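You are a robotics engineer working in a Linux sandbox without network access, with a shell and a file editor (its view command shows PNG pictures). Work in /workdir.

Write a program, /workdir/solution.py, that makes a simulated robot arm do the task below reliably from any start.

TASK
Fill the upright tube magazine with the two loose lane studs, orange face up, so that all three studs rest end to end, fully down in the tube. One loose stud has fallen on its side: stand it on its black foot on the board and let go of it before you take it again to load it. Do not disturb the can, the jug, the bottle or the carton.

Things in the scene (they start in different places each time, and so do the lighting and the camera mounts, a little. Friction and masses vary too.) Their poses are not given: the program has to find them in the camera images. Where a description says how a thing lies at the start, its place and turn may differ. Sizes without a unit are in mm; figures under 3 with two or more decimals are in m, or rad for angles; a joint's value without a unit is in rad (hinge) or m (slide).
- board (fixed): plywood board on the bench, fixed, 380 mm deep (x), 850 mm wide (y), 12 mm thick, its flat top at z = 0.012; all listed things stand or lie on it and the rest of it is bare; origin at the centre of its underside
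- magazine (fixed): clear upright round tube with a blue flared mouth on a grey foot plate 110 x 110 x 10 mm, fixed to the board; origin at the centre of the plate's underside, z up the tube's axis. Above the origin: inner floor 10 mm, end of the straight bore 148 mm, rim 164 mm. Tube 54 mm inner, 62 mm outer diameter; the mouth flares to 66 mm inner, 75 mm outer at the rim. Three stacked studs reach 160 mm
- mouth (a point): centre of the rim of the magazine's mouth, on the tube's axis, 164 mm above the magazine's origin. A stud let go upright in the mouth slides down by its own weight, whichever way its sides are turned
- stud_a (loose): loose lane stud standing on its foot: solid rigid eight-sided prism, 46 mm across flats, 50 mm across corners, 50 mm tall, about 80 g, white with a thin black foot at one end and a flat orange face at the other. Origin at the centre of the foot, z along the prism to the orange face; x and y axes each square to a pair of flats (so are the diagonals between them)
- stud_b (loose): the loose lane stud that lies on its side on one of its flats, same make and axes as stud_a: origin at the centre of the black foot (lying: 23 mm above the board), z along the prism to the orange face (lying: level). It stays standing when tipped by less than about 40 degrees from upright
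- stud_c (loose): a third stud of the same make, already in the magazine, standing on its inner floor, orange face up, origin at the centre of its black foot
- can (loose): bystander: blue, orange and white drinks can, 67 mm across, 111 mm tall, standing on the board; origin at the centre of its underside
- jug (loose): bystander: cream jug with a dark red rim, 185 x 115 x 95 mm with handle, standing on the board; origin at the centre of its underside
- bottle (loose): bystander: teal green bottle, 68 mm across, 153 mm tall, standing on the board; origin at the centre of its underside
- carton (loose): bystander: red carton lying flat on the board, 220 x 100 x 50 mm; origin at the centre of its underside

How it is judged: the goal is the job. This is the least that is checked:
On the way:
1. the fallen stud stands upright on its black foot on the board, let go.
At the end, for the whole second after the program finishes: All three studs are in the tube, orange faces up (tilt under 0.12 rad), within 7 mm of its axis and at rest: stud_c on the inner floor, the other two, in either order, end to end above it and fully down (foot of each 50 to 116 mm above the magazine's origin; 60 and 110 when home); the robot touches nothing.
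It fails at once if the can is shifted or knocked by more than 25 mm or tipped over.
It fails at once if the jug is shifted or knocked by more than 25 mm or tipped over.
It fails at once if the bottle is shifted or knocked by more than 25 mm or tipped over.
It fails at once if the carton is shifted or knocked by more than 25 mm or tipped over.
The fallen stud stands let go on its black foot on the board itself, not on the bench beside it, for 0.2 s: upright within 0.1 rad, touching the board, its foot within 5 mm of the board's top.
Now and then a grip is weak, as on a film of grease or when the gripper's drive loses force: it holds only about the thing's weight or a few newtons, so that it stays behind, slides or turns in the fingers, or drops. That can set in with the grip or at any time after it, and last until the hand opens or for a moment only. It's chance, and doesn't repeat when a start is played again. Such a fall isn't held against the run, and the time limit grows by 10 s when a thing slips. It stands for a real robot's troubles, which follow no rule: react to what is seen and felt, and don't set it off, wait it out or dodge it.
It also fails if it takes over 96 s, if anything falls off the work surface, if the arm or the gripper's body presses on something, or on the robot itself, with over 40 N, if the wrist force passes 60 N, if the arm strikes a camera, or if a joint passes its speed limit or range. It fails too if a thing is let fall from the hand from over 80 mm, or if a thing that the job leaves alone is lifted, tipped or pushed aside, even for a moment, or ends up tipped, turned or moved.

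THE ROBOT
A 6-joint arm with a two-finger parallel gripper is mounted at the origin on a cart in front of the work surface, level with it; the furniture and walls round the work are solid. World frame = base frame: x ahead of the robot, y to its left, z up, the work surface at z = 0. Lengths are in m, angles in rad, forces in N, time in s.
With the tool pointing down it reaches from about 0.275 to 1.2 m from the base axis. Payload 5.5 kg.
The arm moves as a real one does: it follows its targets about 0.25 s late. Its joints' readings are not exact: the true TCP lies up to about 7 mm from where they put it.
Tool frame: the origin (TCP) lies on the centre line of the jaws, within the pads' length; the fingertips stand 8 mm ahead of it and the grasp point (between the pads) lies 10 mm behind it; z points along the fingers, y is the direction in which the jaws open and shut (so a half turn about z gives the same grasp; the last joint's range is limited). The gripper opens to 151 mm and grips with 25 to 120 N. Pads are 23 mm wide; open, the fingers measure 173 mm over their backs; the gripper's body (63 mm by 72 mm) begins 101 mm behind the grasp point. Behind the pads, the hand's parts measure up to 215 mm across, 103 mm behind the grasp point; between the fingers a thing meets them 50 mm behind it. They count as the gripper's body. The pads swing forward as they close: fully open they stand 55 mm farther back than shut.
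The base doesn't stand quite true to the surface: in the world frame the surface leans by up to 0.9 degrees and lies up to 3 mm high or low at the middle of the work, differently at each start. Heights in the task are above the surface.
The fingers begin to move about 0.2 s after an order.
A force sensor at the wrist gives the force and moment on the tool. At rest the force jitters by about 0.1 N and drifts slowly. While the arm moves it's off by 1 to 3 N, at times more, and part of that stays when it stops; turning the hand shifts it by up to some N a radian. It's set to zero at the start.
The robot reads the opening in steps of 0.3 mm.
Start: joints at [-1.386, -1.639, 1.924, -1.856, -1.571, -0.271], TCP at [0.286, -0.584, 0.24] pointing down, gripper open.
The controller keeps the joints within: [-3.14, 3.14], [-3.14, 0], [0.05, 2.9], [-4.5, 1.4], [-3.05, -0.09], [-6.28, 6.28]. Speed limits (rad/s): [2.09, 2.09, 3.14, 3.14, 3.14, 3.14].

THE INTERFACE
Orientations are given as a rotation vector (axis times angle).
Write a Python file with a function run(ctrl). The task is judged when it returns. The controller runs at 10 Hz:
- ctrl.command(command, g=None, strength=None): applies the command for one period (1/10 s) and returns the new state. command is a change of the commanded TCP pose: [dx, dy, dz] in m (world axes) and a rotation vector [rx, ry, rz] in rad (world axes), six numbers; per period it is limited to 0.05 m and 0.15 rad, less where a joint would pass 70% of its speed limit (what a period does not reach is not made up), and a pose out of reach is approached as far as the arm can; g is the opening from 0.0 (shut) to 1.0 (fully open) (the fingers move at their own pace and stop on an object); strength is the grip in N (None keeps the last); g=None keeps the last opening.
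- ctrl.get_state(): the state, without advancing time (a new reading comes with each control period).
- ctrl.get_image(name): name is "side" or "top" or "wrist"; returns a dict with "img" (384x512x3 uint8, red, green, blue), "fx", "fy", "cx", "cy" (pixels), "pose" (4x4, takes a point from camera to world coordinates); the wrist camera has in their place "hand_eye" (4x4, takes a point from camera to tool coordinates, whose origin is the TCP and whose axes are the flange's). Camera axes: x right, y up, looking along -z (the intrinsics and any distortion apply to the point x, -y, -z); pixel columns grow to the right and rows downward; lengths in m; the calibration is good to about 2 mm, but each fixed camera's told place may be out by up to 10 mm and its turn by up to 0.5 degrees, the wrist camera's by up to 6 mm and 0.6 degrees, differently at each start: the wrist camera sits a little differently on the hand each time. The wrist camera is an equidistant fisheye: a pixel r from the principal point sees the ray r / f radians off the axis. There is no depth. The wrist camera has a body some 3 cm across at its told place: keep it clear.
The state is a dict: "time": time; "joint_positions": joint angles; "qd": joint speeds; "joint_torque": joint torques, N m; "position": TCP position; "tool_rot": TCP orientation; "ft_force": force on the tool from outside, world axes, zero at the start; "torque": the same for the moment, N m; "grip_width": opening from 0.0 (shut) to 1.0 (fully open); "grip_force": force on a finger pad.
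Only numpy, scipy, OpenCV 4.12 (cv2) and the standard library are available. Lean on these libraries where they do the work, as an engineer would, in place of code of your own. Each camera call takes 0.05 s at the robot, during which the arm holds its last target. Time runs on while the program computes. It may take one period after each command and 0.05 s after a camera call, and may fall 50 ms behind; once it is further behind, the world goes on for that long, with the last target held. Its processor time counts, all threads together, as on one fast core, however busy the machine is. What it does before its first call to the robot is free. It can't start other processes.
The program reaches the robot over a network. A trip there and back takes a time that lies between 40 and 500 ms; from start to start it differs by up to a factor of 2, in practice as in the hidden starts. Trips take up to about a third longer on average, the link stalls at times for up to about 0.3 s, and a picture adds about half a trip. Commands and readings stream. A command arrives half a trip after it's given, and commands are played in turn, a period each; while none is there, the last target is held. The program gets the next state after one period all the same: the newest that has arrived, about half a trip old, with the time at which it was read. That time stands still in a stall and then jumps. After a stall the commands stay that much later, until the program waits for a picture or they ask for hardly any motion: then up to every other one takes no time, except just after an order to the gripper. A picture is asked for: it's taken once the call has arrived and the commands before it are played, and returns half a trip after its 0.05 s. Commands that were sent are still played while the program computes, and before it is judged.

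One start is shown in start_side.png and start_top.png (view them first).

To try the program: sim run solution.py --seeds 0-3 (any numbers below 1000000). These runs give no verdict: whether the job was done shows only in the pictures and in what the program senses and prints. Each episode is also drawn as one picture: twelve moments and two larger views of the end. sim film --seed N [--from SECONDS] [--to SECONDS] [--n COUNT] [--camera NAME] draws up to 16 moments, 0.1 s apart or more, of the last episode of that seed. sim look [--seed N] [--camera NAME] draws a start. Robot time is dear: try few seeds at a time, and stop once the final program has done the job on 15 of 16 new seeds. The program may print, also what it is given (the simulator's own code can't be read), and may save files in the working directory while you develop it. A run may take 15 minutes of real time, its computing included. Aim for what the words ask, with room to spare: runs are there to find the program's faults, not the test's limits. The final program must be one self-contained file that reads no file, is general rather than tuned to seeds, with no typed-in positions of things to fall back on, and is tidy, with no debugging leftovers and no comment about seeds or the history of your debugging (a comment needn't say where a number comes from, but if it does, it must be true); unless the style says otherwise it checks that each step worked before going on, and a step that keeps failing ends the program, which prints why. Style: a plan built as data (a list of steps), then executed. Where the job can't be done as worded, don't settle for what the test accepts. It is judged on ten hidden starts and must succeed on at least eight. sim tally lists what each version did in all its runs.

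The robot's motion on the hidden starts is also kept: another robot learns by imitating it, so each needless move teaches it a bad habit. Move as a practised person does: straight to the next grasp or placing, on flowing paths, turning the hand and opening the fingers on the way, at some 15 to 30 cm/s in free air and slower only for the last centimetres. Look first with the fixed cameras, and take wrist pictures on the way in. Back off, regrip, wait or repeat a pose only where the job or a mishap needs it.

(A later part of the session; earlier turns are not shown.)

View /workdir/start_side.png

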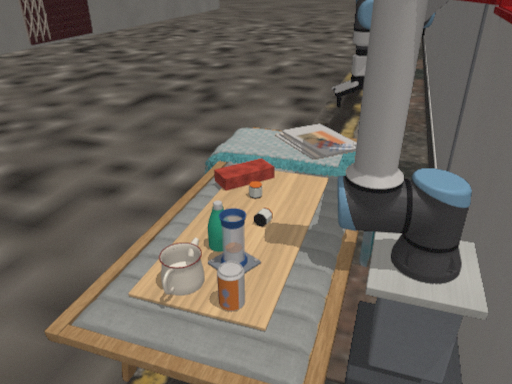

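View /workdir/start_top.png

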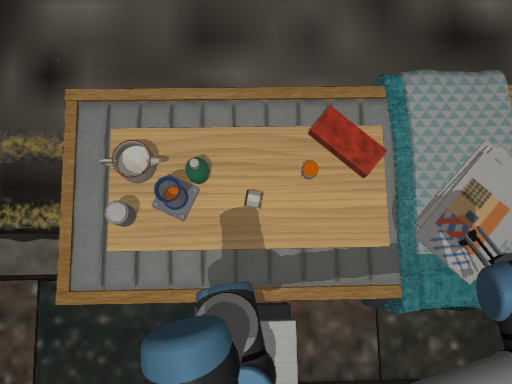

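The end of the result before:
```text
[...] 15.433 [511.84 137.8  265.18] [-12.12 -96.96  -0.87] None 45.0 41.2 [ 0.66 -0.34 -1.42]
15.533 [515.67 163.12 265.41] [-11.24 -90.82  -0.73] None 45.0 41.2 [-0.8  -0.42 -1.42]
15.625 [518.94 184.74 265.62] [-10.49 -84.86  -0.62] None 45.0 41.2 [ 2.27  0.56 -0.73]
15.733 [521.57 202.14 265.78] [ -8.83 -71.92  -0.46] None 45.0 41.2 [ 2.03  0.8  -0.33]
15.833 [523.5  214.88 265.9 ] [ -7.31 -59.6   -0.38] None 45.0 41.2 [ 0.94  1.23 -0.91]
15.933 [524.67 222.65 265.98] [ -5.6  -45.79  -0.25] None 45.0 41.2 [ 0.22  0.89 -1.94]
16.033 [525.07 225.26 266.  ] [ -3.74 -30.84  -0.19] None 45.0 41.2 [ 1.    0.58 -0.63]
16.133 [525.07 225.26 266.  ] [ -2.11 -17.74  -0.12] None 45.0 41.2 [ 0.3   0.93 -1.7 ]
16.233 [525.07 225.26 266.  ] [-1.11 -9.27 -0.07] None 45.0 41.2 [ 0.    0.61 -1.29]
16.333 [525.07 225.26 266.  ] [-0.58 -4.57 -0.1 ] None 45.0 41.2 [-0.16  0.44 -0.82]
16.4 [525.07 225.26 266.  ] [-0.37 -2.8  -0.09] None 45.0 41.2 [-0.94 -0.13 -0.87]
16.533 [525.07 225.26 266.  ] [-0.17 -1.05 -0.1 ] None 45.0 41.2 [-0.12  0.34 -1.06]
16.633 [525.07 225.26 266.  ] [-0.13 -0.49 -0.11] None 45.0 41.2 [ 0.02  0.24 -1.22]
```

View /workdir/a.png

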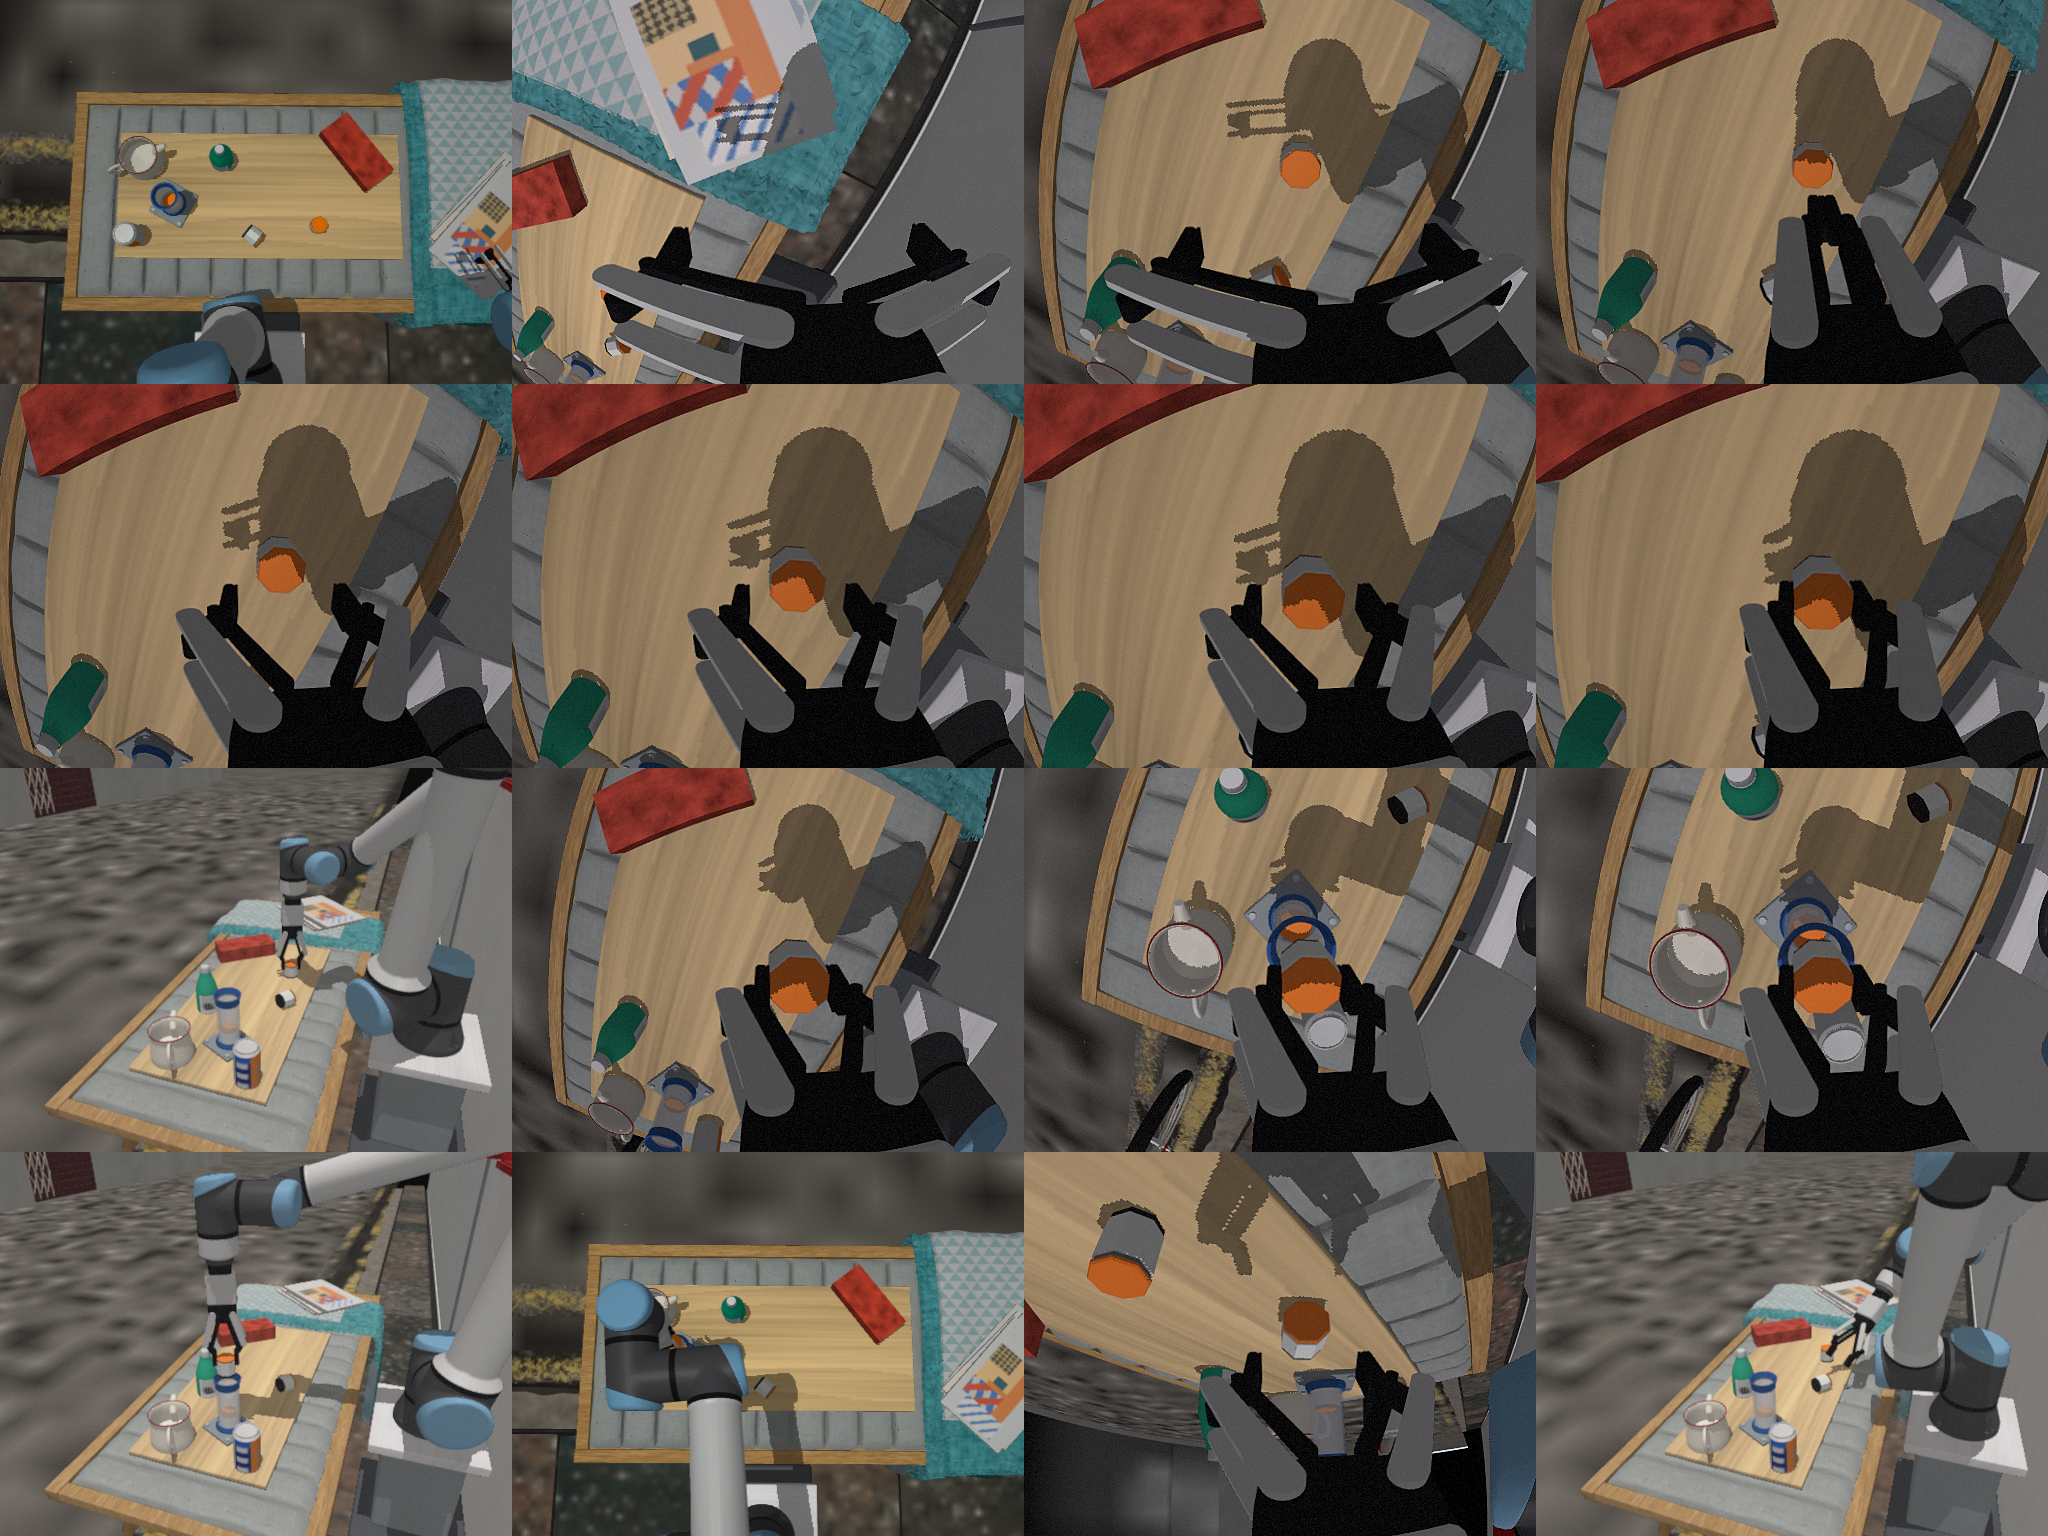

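```bash
cd /workdir; cat > t3.py <<'E'
import pickle,cv2,numpy as np
log,pics=pickle.load(open('d/ex.pkl','rb'))
P={p[0]:p[1]['img'] for p in pics}
t=[cv2.resize((255*(P[k][130:258,226:354,::-1]/255.)**.7).astype('u1'),None,fx=5,fy=5,interpolation=cv2.INTER_NEAREST) for k in ('shut','a60','lift','m90','m58','b50')]
cv2.imwrite('a.png',np.vstack([np.hstack(t[i:i+3]) for i in range(0,6,3)]))
print(P['a60'][186,250:262], P['a60'][150:168,282], P['m58'][150:180,283])
E
python3 t3.py; sim tally
```

View /workdir/a.png

```text
[[151 129  99]
 [144 123  92]
 [152 128 100]
 [144 121  92]
 [147 123  94]
 [150 127  92]
 [123 112  95]
 [112  90  74]
 [139  72  37]
 [169  82  24]
 [185  98  44]
 [183  97  41]] [[84 69 51]
 [92 75 59]
 [89 72 57]
 [18 19 17]
 [84 87 90]
 [81 81 82]
 [84 89 87]
 [82 80 81]
 [79 82 78]
 [83 81 85]
 [81 82 84]
 [88 90 89]
 [84 82 81]
 [91 72 65]
 [91 41 10]
 [96 51 22]
 [95 40  7]
 [92 42  6]] [[ 95  78  70]
 [ 97  78  74]
 [ 98  85  75]
 [103  83  76]
 [106  89  78]
 [  0  22  54]
 [ 23  40  72]
 [  5  34  62]
 [ 24  33  65]
 [ 15  35  64]
 [ 13  32  66]
 [  8  26  56]
 [111  57  44]
 [216 111  41]
 [204 106  42]
 [201 107  48]
 [200 104  46]
 [201 108  47]
 [202 106  47]
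 [205 108  44]
 [193 101  44]
 [ 99  42   5]
 [ 22  33  42]
 [ 78  79  81]
 [ 96  95  96]
 [ 89  89  91]
 [ 90  87  90]
 [ 89  83  87]
 [ 89  89  90]
 [ 91  92  93]]
version 1, probe.py: 2 runs, on seeds 0-1; peak wrist force 0 N, highest fall 0 mm, largest shift of a thing to be left alone 0 mm
version 2, probe.py: 16 runs, on seeds 0-15; peak wrist force 0 N, highest fall 0 mm, largest shift of a thing to be left alone 0 mm
version 3, explore.py: 1 runs, on seeds 0; peak wrist force 11 N, highest fall 1 mm, largest shift of a thing to be left alone 0 mm
The program as it stands hasn't run.
```

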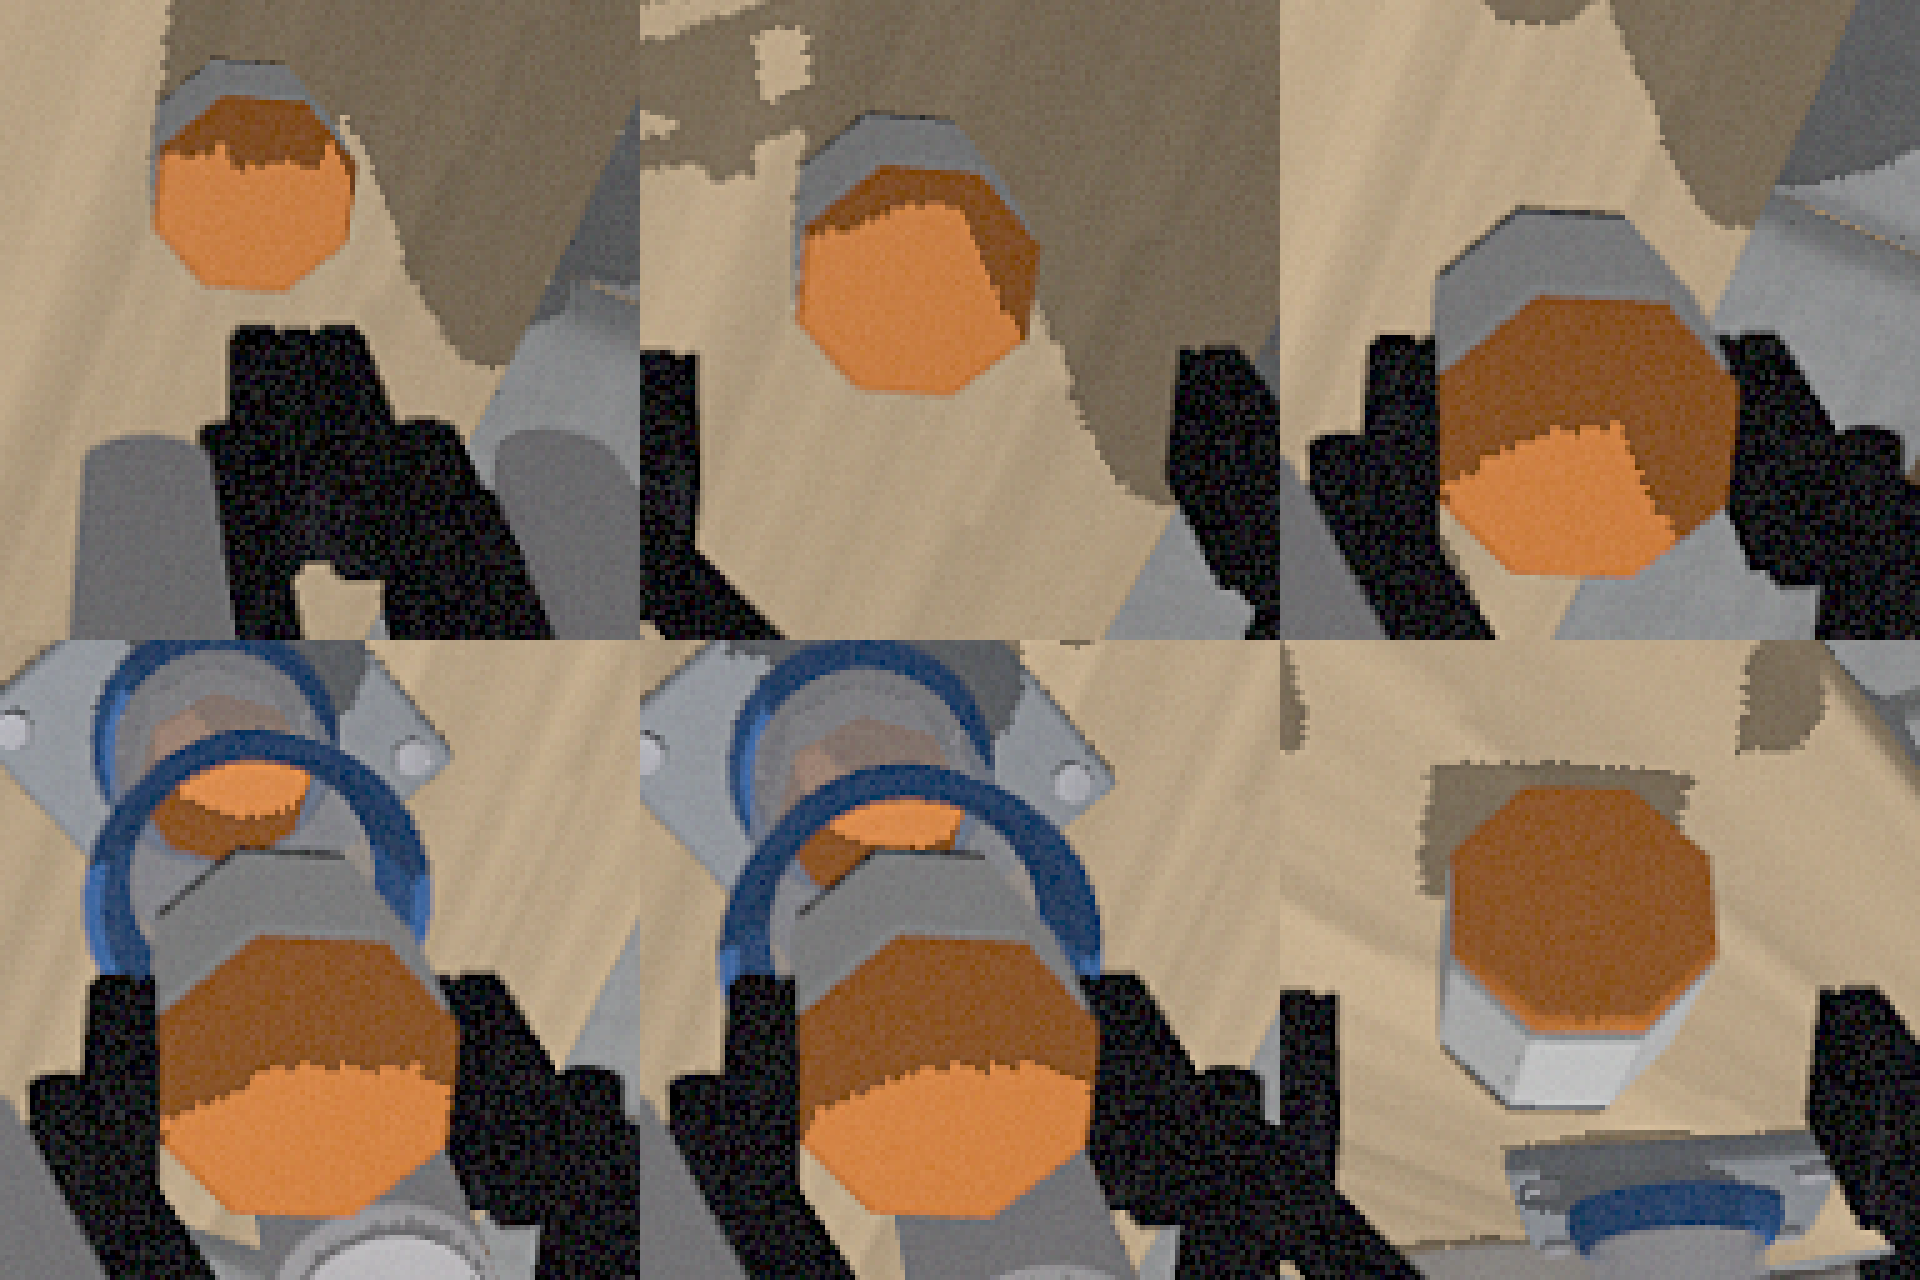

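```bash
cd /workdir; cat > part1.py <<'E'
"""Fill the tube magazine with the two loose lane studs, orange face up.

The top camera maps the board, and from that map a plan (a list of steps) is built and executed.
On the way in to each grasp or placing, one wrist picture is fitted to the known shapes.  A step
that finds something wrong raises Mishap: the studs are then found again and the plan is rebuilt.

A hand pose is (x, y, z, yaw, tilt): the TCP, the heading of the camera's side of the hand, and
the lean from the vertical about the jaws' axis.  A frame is a 4x4 matrix; a stud's frame lies at
its middle, with z towards the orange face.
"""
from collections import Counter, namedtuple
from dataclasses import dataclass
from itertools import product

import cv2
import numpy as np
from scipy.interpolate import BPoly
from scipy.optimize import least_squares
from scipy.spatial import cKDTree
from scipy.spatial.transform import Rotation

cv2.setNumThreads(1)
X, Y, Z = np.eye(3)

# The things (m).
BOARD_TOP = 0.012
STUD_FLATS, STUD_RADIUS, STUD_LENGTH, STUD_BAND = 0.046, 0.0249, 0.050, 0.003
TUBE_FLOOR, BORE_TOP, RIM_TOP = 0.010, 0.148, 0.164
BORE_RADIUS, RIM_RADIUS, PLATE_RADIUS = 0.027, 0.0375, 0.078
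CARTON_HEIGHT, CAN_HEIGHT, BOTTLE_HEIGHT, BOTTLE_RADIUS = 0.050, 0.111, 0.153, 0.034

# The robot.
PERIOD = 0.1
MAX_OPENING, TIP_AHEAD, PAD_WIDTH, FINGER_LINK = 0.151, 0.008, 0.023, 0.0793
SHOULDER_HEIGHT, UPPER_ARM, FOREARM = 0.1807, 0.6127, 0.57155
WRIST_OFFSET, WRIST_LINK, WRIST_TO_TCP = 0.17415, 0.11985, 0.391
JOINT_SPEEDS = np.array([2.09, 2.09, 3.14, 3.14, 3.14, 3.14])


class Mishap(Exception):
    """A step did not work; another try may."""


class Stuck(Exception):
    """The job cannot go on."""


# ---------------------------------------------------------------- geometry

def frame(rotation=np.eye(3), origin=(0, 0, 0)):
    result = np.eye(4)
    result[:3, :3], result[:3, 3] = rotation, origin
    return result


def apply(transform, points):
    return points @ transform[:3, :3].T + transform[:3, 3]


def euler(axes, angles):
    return Rotation.from_euler(axes, angles).as_matrix()


def unit(vectors):
    return vectors / np.linalg.norm(vectors, axis=-1, keepdims=True)


def heading(vector):
    return np.arctan2(vector[1], vector[0])


def wrap(angle):
    return (angle + np.pi) % (2 * np.pi) - np.pi


def circle(radius, height, angles):
    return np.c_[radius * np.cos(angles), radius * np.sin(angles), np.full(len(angles), height)]


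def stud_slice(low, high):
    """Corners of the part of a stud between two heights above its foot."""
    angles = (np.arange(8) + 0.5) * np.pi / 4
    return np.vstack([circle(STUD_RADIUS, z - STUD_LENGTH / 2, angles) for z in (low, high)])


STUD_BODY = stud_slice(0, STUD_LENGTH)
STUD_FOOT = stud_slice(0, STUD_BAND)
STUD_FACE = stud_slice(STUD_LENGTH - STUD_BAND, STUD_LENGTH)
RESTING_TURNS = ([euler("ZY", [yaw, flip]) for flip in (0, np.pi) for yaw in np.radians([0, 15, 30])]
                 + [euler("ZY", [yaw, np.pi / 2]) for yaw in np.radians(range(0, 360, 12))])


def tip_reach(opening):
    """How far the fingertips stand ahead of the TCP: they swing back as the jaws open."""
    return TIP_AHEAD - FINGER_LINK + np.sqrt(FINGER_LINK ** 2 - (opening / 2) ** 2)


# ---------------------------------------------------------------- pictures

def ramp(value, low, high):
    return np.clip((value - low) / (high - low), 0, 1)


def shades(rgb):
    """How far (0 to 1) pixels have each of the scene's colours, in light or in shadow."""
    r, g, b = np.moveaxis(rgb, -1, 0)
    warmth = (r + g - 2 * b) / (r + g + 2 * b + 20)
    brightness = np.maximum(np.maximum(r, g), b)
    black = ramp(brightness, 60, 35)
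    lit = ramp(brightness, 25, 40)
    red = ramp((r - 4 * g + 3 * b) / (r + 20), 0.0, 0.2) * ramp((r - g) / (r + g + 20), 0.2, 0.3)
    green = ramp((g - r) / (g + r + 20), 0.1, 0.2) * (g > b) * lit
    blue = ramp((b - r) / (b + r + 20), 0.17, 0.33) * (b > g) * lit
    warm = ramp(warmth, 0.06, 0.13) * (1 - red) * (1 - green) * lit
    orange = warm * ramp(warmth, 0.27, 0.43)
    wood = (warm - orange) * (1 - black)
    pale = np.clip(1 - warm - red - green - blue - black, 0, 1)
    return dict(black=black, red=red, green=green, blue=blue, orange=orange, wood=wood, pale=pale,
                thing=1 - wood, dim=-np.log(r + g + b + 30))


class View:
    """A picture and the frame of the camera that took it."""

    def __init__(self, shot, camera):
        self.rgb = shot["img"].astype(np.float32)
        self.focal = np.array([shot["fx"], shot["fy"]])
        self.centre = np.array([shot["cx"], shot["cy"]])
        self.fisheye = "hand_eye" in shot
        self.axes = camera[:3, :3] * [1, -1, -1]
        self.eye = camera[:3, 3].copy()

    def project(self, points):
        local = (points - self.eye) @ self.axes
        across, depth = local[..., :2], local[..., 2:]
        if not self.fisheye:
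            return self.centre + self.focal * across / depth
        radius = np.linalg.norm(across, axis=-1, keepdims=True) + 1e-12
        return self.centre + self.focal * across / radius * np.arctan2(radius, depth)

    def sample(self, pixels):
        return cv2.remap(self.rgb, pixels.astype(np.float32), None, cv2.INTER_LINEAR)

    def shades_at(self, points):
        return shades(self.sample(self.project(points)))

    def slide(self, points, level, normal=Z):
        """Move points along their lines of sight onto the plane normal . p = level."""
        rays = points - self.eye
        return self.eye + rays * ((level - self.eye @ normal) / (rays @ normal))[..., None]


def grid(centre, reach, step, across=X, along=Y):
    """A square of points in a plane, laid out like an image."""
    ticks = np.arange(-round(reach / step), round(reach / step) + 1) * step
    return centre + ticks[None, :, None] * across + ticks[:, None, None] * along


# Points on a model's edges, the edges' directions there, points on the side that has the shade,
# and how many pixels an edge may be off.
Edges = namedtuple("Edges", "points tangents inside shade noise")


def straight_edges(starts, ends, inside, shade, noise, count=6):
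    share = np.linspace(0.15, 0.85, count)[None, :, None]
    points = starts[:, None] + share * (ends - starts)[:, None]
    return Edges(points.reshape(-1, 3), np.repeat(unit(ends - starts), count, axis=0),
                 np.repeat(np.broadcast_to(inside, starts.shape), count, axis=0), shade, noise)


def trace_edges(view, pose, edges, reach):
    """Seek each edge point across its edge: (found, pixel, outward normal)."""
    pixels = view.project(apply(pose, edges.points))
    along = view.project(apply(pose, edges.points + 1e-4 * edges.tangents)) - pixels
    normals = unit(along[:, ::-1] * [1, -1])
    outward = pixels - view.project(apply(pose, edges.inside))
    normals *= np.sign(np.sum(normals * outward, axis=1, keepdims=True))
    offsets = np.arange(-2 * reach - 4, 2 * reach + 5) / 2
    colours = view.sample(pixels[:, None] + offsets[:, None] * normals[:, None])
    spans = np.lib.stride_tricks.sliding_window_view(shades(colours)[edges.shade], 9, axis=1)
    steps = spans @ np.array([1, 1, 1, 1, 0, -1, -1, -1, -1]) / 4
    best = np.argmax(steps - 0.2 * np.abs(offsets[4:-4]) / reach, axis=1)
    rows = np.arange(len(pixels))
    # The mix of the colours on its two sides places the edge to a fraction of a pixel.
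    span = colours[rows[:, None], best[:, None] + np.arange(9)]
    outer = span[:, -2:].mean(axis=1, keepdims=True)
    contrast = span[:, :2].mean(axis=1, keepdims=True) - outer
    mix = np.sum((span[:, 2:7] - outer) * contrast, axis=2) / (np.sum(contrast ** 2, axis=2) + 1)
    shift = offsets[best + 4] + np.sum(np.clip(mix, -0.1, 1.1) - 0.5, axis=1) / 2
    return steps[rows, best] > 0.45, pixels + shift[:, None] * normals, normals


def fit_model(view, guess, model, slack, reaches=(5, 2, 2)):
    """Fit a model's frame to the picture's edges.

    model(frame) gives a list of Edges.  slack is the expected error of the guess: turns about,
    then shifts along, the axes of the view's space.  Returns the frame and, for each of the Edges,
    the share of its points that the picture confirms.
    """
    def moved(change):
        change = change * slack
        return frame(Rotation.from_rotvec(change[:3]).as_matrix() @ guess[:3, :3], guess[:3, 3] + change[3:])

    def misses(change):
        return np.sum((view.project(apply(moved(change), points)) - pixels) * normals, axis=1)

    change = np.zeros(6)
    for reach in reaches:
        parts = model(moved(change))
        sizes = [len(part.points) for part in parts]
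        points = np.vstack([part.points for part in parts])
        traces = [trace_edges(view, moved(change), part, reach) for part in parts]
        found, pixels, normals = map(np.concatenate, zip(*traces))
        weights = found / np.repeat([part.noise for part in parts], sizes)
        change = least_squares(lambda c: np.r_[misses(c) * weights, c], change, f_scale=1.5, ftol=1e-3,
                               loss="soft_l1" if reach > 2 else "cauchy", max_nfev=12).x
    confirmed = found & (np.abs(misses(change)) < 0.9)
    return moved(change), [part.mean() for part in np.split(confirmed, np.cumsum(sizes)[:-1])]


def spot_stud(view, near, reach, turns, normal=Z):
    """Best match to a drawn stud with one of these turns, in a plane through near: (frame, misfit)."""
    step, half, fine = 0.0025, 15, 4
    sight = unit(near - view.eye)
    across = unit(np.cross(view.axes[:, 1], sight))
    along = np.cross(sight, across)
    points = grid(near, reach + half * step, step, across, along)
    seen = view.shades_at(points)
    inks = np.diag([1.6, 1.0, 1.0]).astype(np.float32)
    patch = cv2.GaussianBlur(np.dstack([seen["orange"], seen["pale"], seen["black"]]) @ inks, (0, 0), 1)
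    parts = [STUD_FACE, stud_slice(STUD_BAND, STUD_LENGTH - STUD_BAND), STUD_FOOT]
    size = 2 * half + 1
    matches = []
    for turn in turns:
        drawing = np.zeros((size * fine, size * fine, 3), np.float32)
        for part in (0, 1, 2) if turn[:, 2] @ sight > 0 else (2, 1, 0):
            flat = (view.slide(near + parts[part] @ turn.T, near @ sight, sight) - near) @ np.c_[across, along]
            corners = np.rint((flat / step + half + 0.5) * fine - 0.5).astype(np.int32)
            cv2.fillConvexPoly(drawing, cv2.convexHull(corners), inks[part].tolist())
        drawing = cv2.GaussianBlur(cv2.resize(drawing, (size, size), interpolation=cv2.INTER_AREA), (0, 0), 1)
        misfit, _, (column, row), _ = cv2.minMaxLoc(cv2.matchTemplate(patch, drawing, cv2.TM_SQDIFF_NORMED))
        matches.append((frame(turn, view.slide(points[row + half, column + half], near @ normal, normal)), misfit))
    return min(matches, key=lambda match: match[1])


def fit_stud(view, guess, slack):
    """A stud's frame from its outlines in a wrist picture, or None if they are not there."""
    def outline(pose, corners, shade, noise):
        hull = corners[cv2.convexHull(view.project(apply(pose, corners)).astype(np.float32),
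                                      returnPoints=False).ravel()]
        ends = np.roll(hull, 1, axis=0)
        long = np.linalg.norm(ends - hull, axis=1) > 2 * STUD_BAND
        return straight_edges(hull[long], ends[long], corners.mean(axis=0), shade, noise)

    def model(pose):
        foot_shows = guess[:3, 2] @ (guess[:3, 3] - view.eye) > 0
        end = (STUD_FOOT, "black") if foot_shows else (STUD_FACE, "orange")
        return [outline(pose, *end, 0.25), outline(pose, STUD_BODY, "thing", 0.6)]

    pose, (end, body) = fit_model(view, guess, model, np.array(slack))
    return pose if end > 0.7 or end + body > 1.0 else None


def spot_mouth(view, near, reach):
    """Centre of the rim, from the blue rings at the tube's top and foot."""
    step, radius = 0.002, RIM_RADIUS - 0.004
    off_ring = np.abs(np.linalg.norm(grid(np.zeros(3), RIM_RADIUS + 0.008, step), axis=2) - radius)
    ring, beside = off_ring < 0.003, (off_ring > 0.007) & (off_ring < 0.012)
    kernel = ring / ring.sum() - 0.5 * beside / beside.sum()
    points = grid(near, reach + RIM_RADIUS, step)
    score = sum(weight * cv2.filter2D(view.shades_at(points - depth * Z)["blue"], -1, kernel,
                                      borderType=cv2.BORDER_CONSTANT)
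                for depth, weight in ((0.003, 1.0), (RIM_TOP - 2 * TUBE_FLOOR, 0.5)))
    _, best, _, (column, row) = cv2.minMaxLoc(score)
    return points[row, column] if best > 0.2 else None


def fit_mouth(view, near):
    """Centre of the rim from a wrist picture, or None if it does not show."""
    guess = spot_mouth(view, near, 0.03)
    if guess is None:
        return None
    angles = np.linspace(0, 2 * np.pi, 120, endpoint=False)
    rim = Edges(circle(RIM_RADIUS, 0, angles), circle(1, 0, angles + np.pi / 2), np.zeros(3), "blue", 0.25)
    pose, (share,) = fit_model(view, frame(origin=guess), lambda pose: [rim],
                               np.array([0.003, 0.003, 1e-6, 0.01, 0.01, 0.005]))
    return pose[:3, 3] if share > 0.25 else None


def stack_height(view, mouth):
    """Height of the uppermost orange face in the tube above the magazine's origin, or None."""
    far_side = heading(mouth - view.eye) + np.linspace(-0.5, 0.5, 9)
    heights = np.arange(0.03, 0.22, 0.002)
    levels = mouth + (heights - RIM_TOP)[:, None, None] * Z
    inner, outer = (view.shades_at(levels + circle(radius, 0, far_side))["orange"].mean(axis=1)
                    for radius in (STUD_RADIUS - 0.005, STUD_RADIUS + 0.003))
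    edge = inner - outer
    return np.median(heights[edge > 0.8 * edge.max()]) if edge.max() > 0.4 else None

E
cat > t4.py <<'E'
from part1 import *
import pickle,time
np.set_printoptions(precision=2,suppress=True,linewidth=200)
log,pics=pickle.load(open('d/ex.pkl','rb'))
P={p[0]:p for p in pics}
def tips(w):
    z=tip_reach(w); S=[];E=[];I=[]
    for s in (-1,1):
        S+=[[.0115,s*w/2,z]]*2; E+=[[-.0115,s*w/2,z],[.0115,s*(w/2+.009),z]]; I+=[[0,s*(w/2+.005),z-.005]]*2
    return straight_edges(np.array(S),np.array(E),np.array(I),'dim',.3,8)
def cal(shot,w):
    he=shot['hand_eye']; v=View(shot,he); e=tips(w); e=e._replace(points=e.points-v.eye,inside=e.inside-v.eye)
    T,sh=fit_model(v,frame(origin=v.eye),lambda p:[e],np.array([1e-5,1e-5,.006,.004,.004,.004]),(18,12,5,2))
    T=T@frame(origin=-v.eye); h=np.linalg.inv(T)@he
    return h,sh
tiles=[]
for k in ('start','a120','a60','a0','b50'):
    h,sh=cal(P[k][1],P[k][3]['grip_width']*.151); print(k,(h-P[k][1]['hand_eye'])[:3,3]*1e3,sh)
    if k in('a120','a60'):
        v=View(P[k][1],h); px=v.project(tips(P[k][3]['grip_width']*.151).points)
        im=cv2.resize(P[k][1]['img'][...,::-1],None,fx=10,fy=10,interpolation=cv2.INTER_NEAREST)
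        for p in px: cv2.circle(im,tuple(int(x) for x in p*10+5),2,(0,0,255),-1)
        for c in (px[0],px[16]):
            c=(c*10).astype(int); tiles.append(im[c[1]-100:c[1]+400,c[0]-230:c[0]+230])
cv2.imwrite('a.png',np.hstack(tiles))
H,_=cal(P['a120'][1],.1509)
def tool(s): return frame(Rotation.from_rotvec(s['tool_rot']).as_matrix(),s['position'])
for k in ('a120','shut','a60','a20','a0','grip','b90','b50'):
    v=View(P[k][1],tool(P[k][3])@H); t=time.time()
    g,m=spot_stud(v,np.array([.461,-.199,.037] if k[0]!='b' else [.43,-.01,.035]),.03,RESTING_TURNS); t1=time.time()
    T=fit_stud(v,g,[.008,.008,.2,.01,.01,.01]); print(k,g[:3,3]*1e3,round(m,2),T[:3,3]*1e3,T[:3,2],np.degrees(heading(T[:3,1]))%45,t1-t,time.time()-t1)
for k in ('grip','lift','m90','m58'):
    v=View(P[k][1],H); g,m=spot_stud(v,np.array([0,0,.015]),.02,[euler('Y',np.pi+a) for a in np.radians(range(-90,91,10))],Y)
    T=fit_stud(v,g,[.006,.1,.02,.01,.003,.01]); print(k,m,T[:3,3]*1e3,np.degrees(T[:3,2]))
for k in ('m90','m58','lift','b90'):
    v=View(P[k][1],tool(P[k][3])@H); t=time.time(); m=fit_mouth(v,np.array([.525,.225,.176]))
    if m is not None: print(k,m*1e3,time.time()-t,stack_height(v,m))
E
python3 t4.py
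```

View /workdir/a.png

```text
start [ 4.08 -1.78  2.84] [np.float64(0.90625)]
a120 [ 4.18 -1.72  2.61] [np.float64(0.9375)]
a60 [ 3.87 -1.89  3.5 ] [np.float64(0.90625)]
a0 [ 3.92 -1.81  3.65] [np.float64(0.90625)]
b50 [ 3.79 -2.03  3.69] [np.float64(0.90625)]
a120 [ 458.66 -199.9    37.  ] 0.02 [ 459.31 -197.76   36.78] [-0.   -0.01  1.  ] 16.071991116274404 0.06040167808532715 0.020214080810546875
shut [ 458.66 -199.9    37.  ] 0.02 [ 459.52 -198.26   38.59] [ 0.   -0.03  1.  ] 15.830282748061705 0.04745364189147949 0.01769542694091797
a60 [ 458.66 -199.9    37.  ] 0.02 [ 459.11 -198.21   38.03] [ 0.   -0.03  1.  ] 15.563041105969404 0.04785490036010742 0.018944978713989258
a20 [ 457.61 -197.41   37.  ] 0.01 [ 458.9  -198.66   38.44] [ 0.   -0.02  1.  ] 15.794838757019704 0.052704572677612305 0.01983809471130371
a0 [ 458.64 -199.88   37.  ] 0.02 [ 459.18 -199.41   39.26] [-0.01 -0.01  1.  ] 15.840682996493626 0.05292558670043945 0.02077031135559082
grip [ 461. -199.   37.] 0.19 [ 460.68 -198.21   38.27] [-0.   -0.02  1.  ] 18.024469164857265 0.04956340789794922 0.018366098403930664
b90 [434.07   1.25  35.  ] 0.03 [429.21  -7.94  38.22] [-0.64 -0.77  0.02] 5.528458707610625 0.04490995407104492 0.0158998966217041
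b50 [431.25  -3.14  35.  ] 0.05 [428.66  -8.4   38.94] [-0.63 -0.78  0.01] 5.935929847722036 0.03850817680358887 0.016955137252807617
grip 0.19807519018650055 [-1.49  0.21 14.33] [  1.11   0.37 -57.28]
lift 0.2646719217300415 [-0.88 -0.06 13.62] [  0.52   0.81 -57.29]
m90 0.32492896914482117 [-0.29 -0.21 13.12] [ -0.29   0.86 -57.29]
m58 0.3094164729118347 [-0.8  -0.31 13.6 ] [  0.44   1.34 -57.28]
m90 [523.3  230.27 179.83] 0.013816118240356445 0.05400000000000002
m58 [522.89 230.16 178.92] 0.01851058006286621 0.032
lift [530.56 230.57 171.45] 0.019138336181640625 None
```

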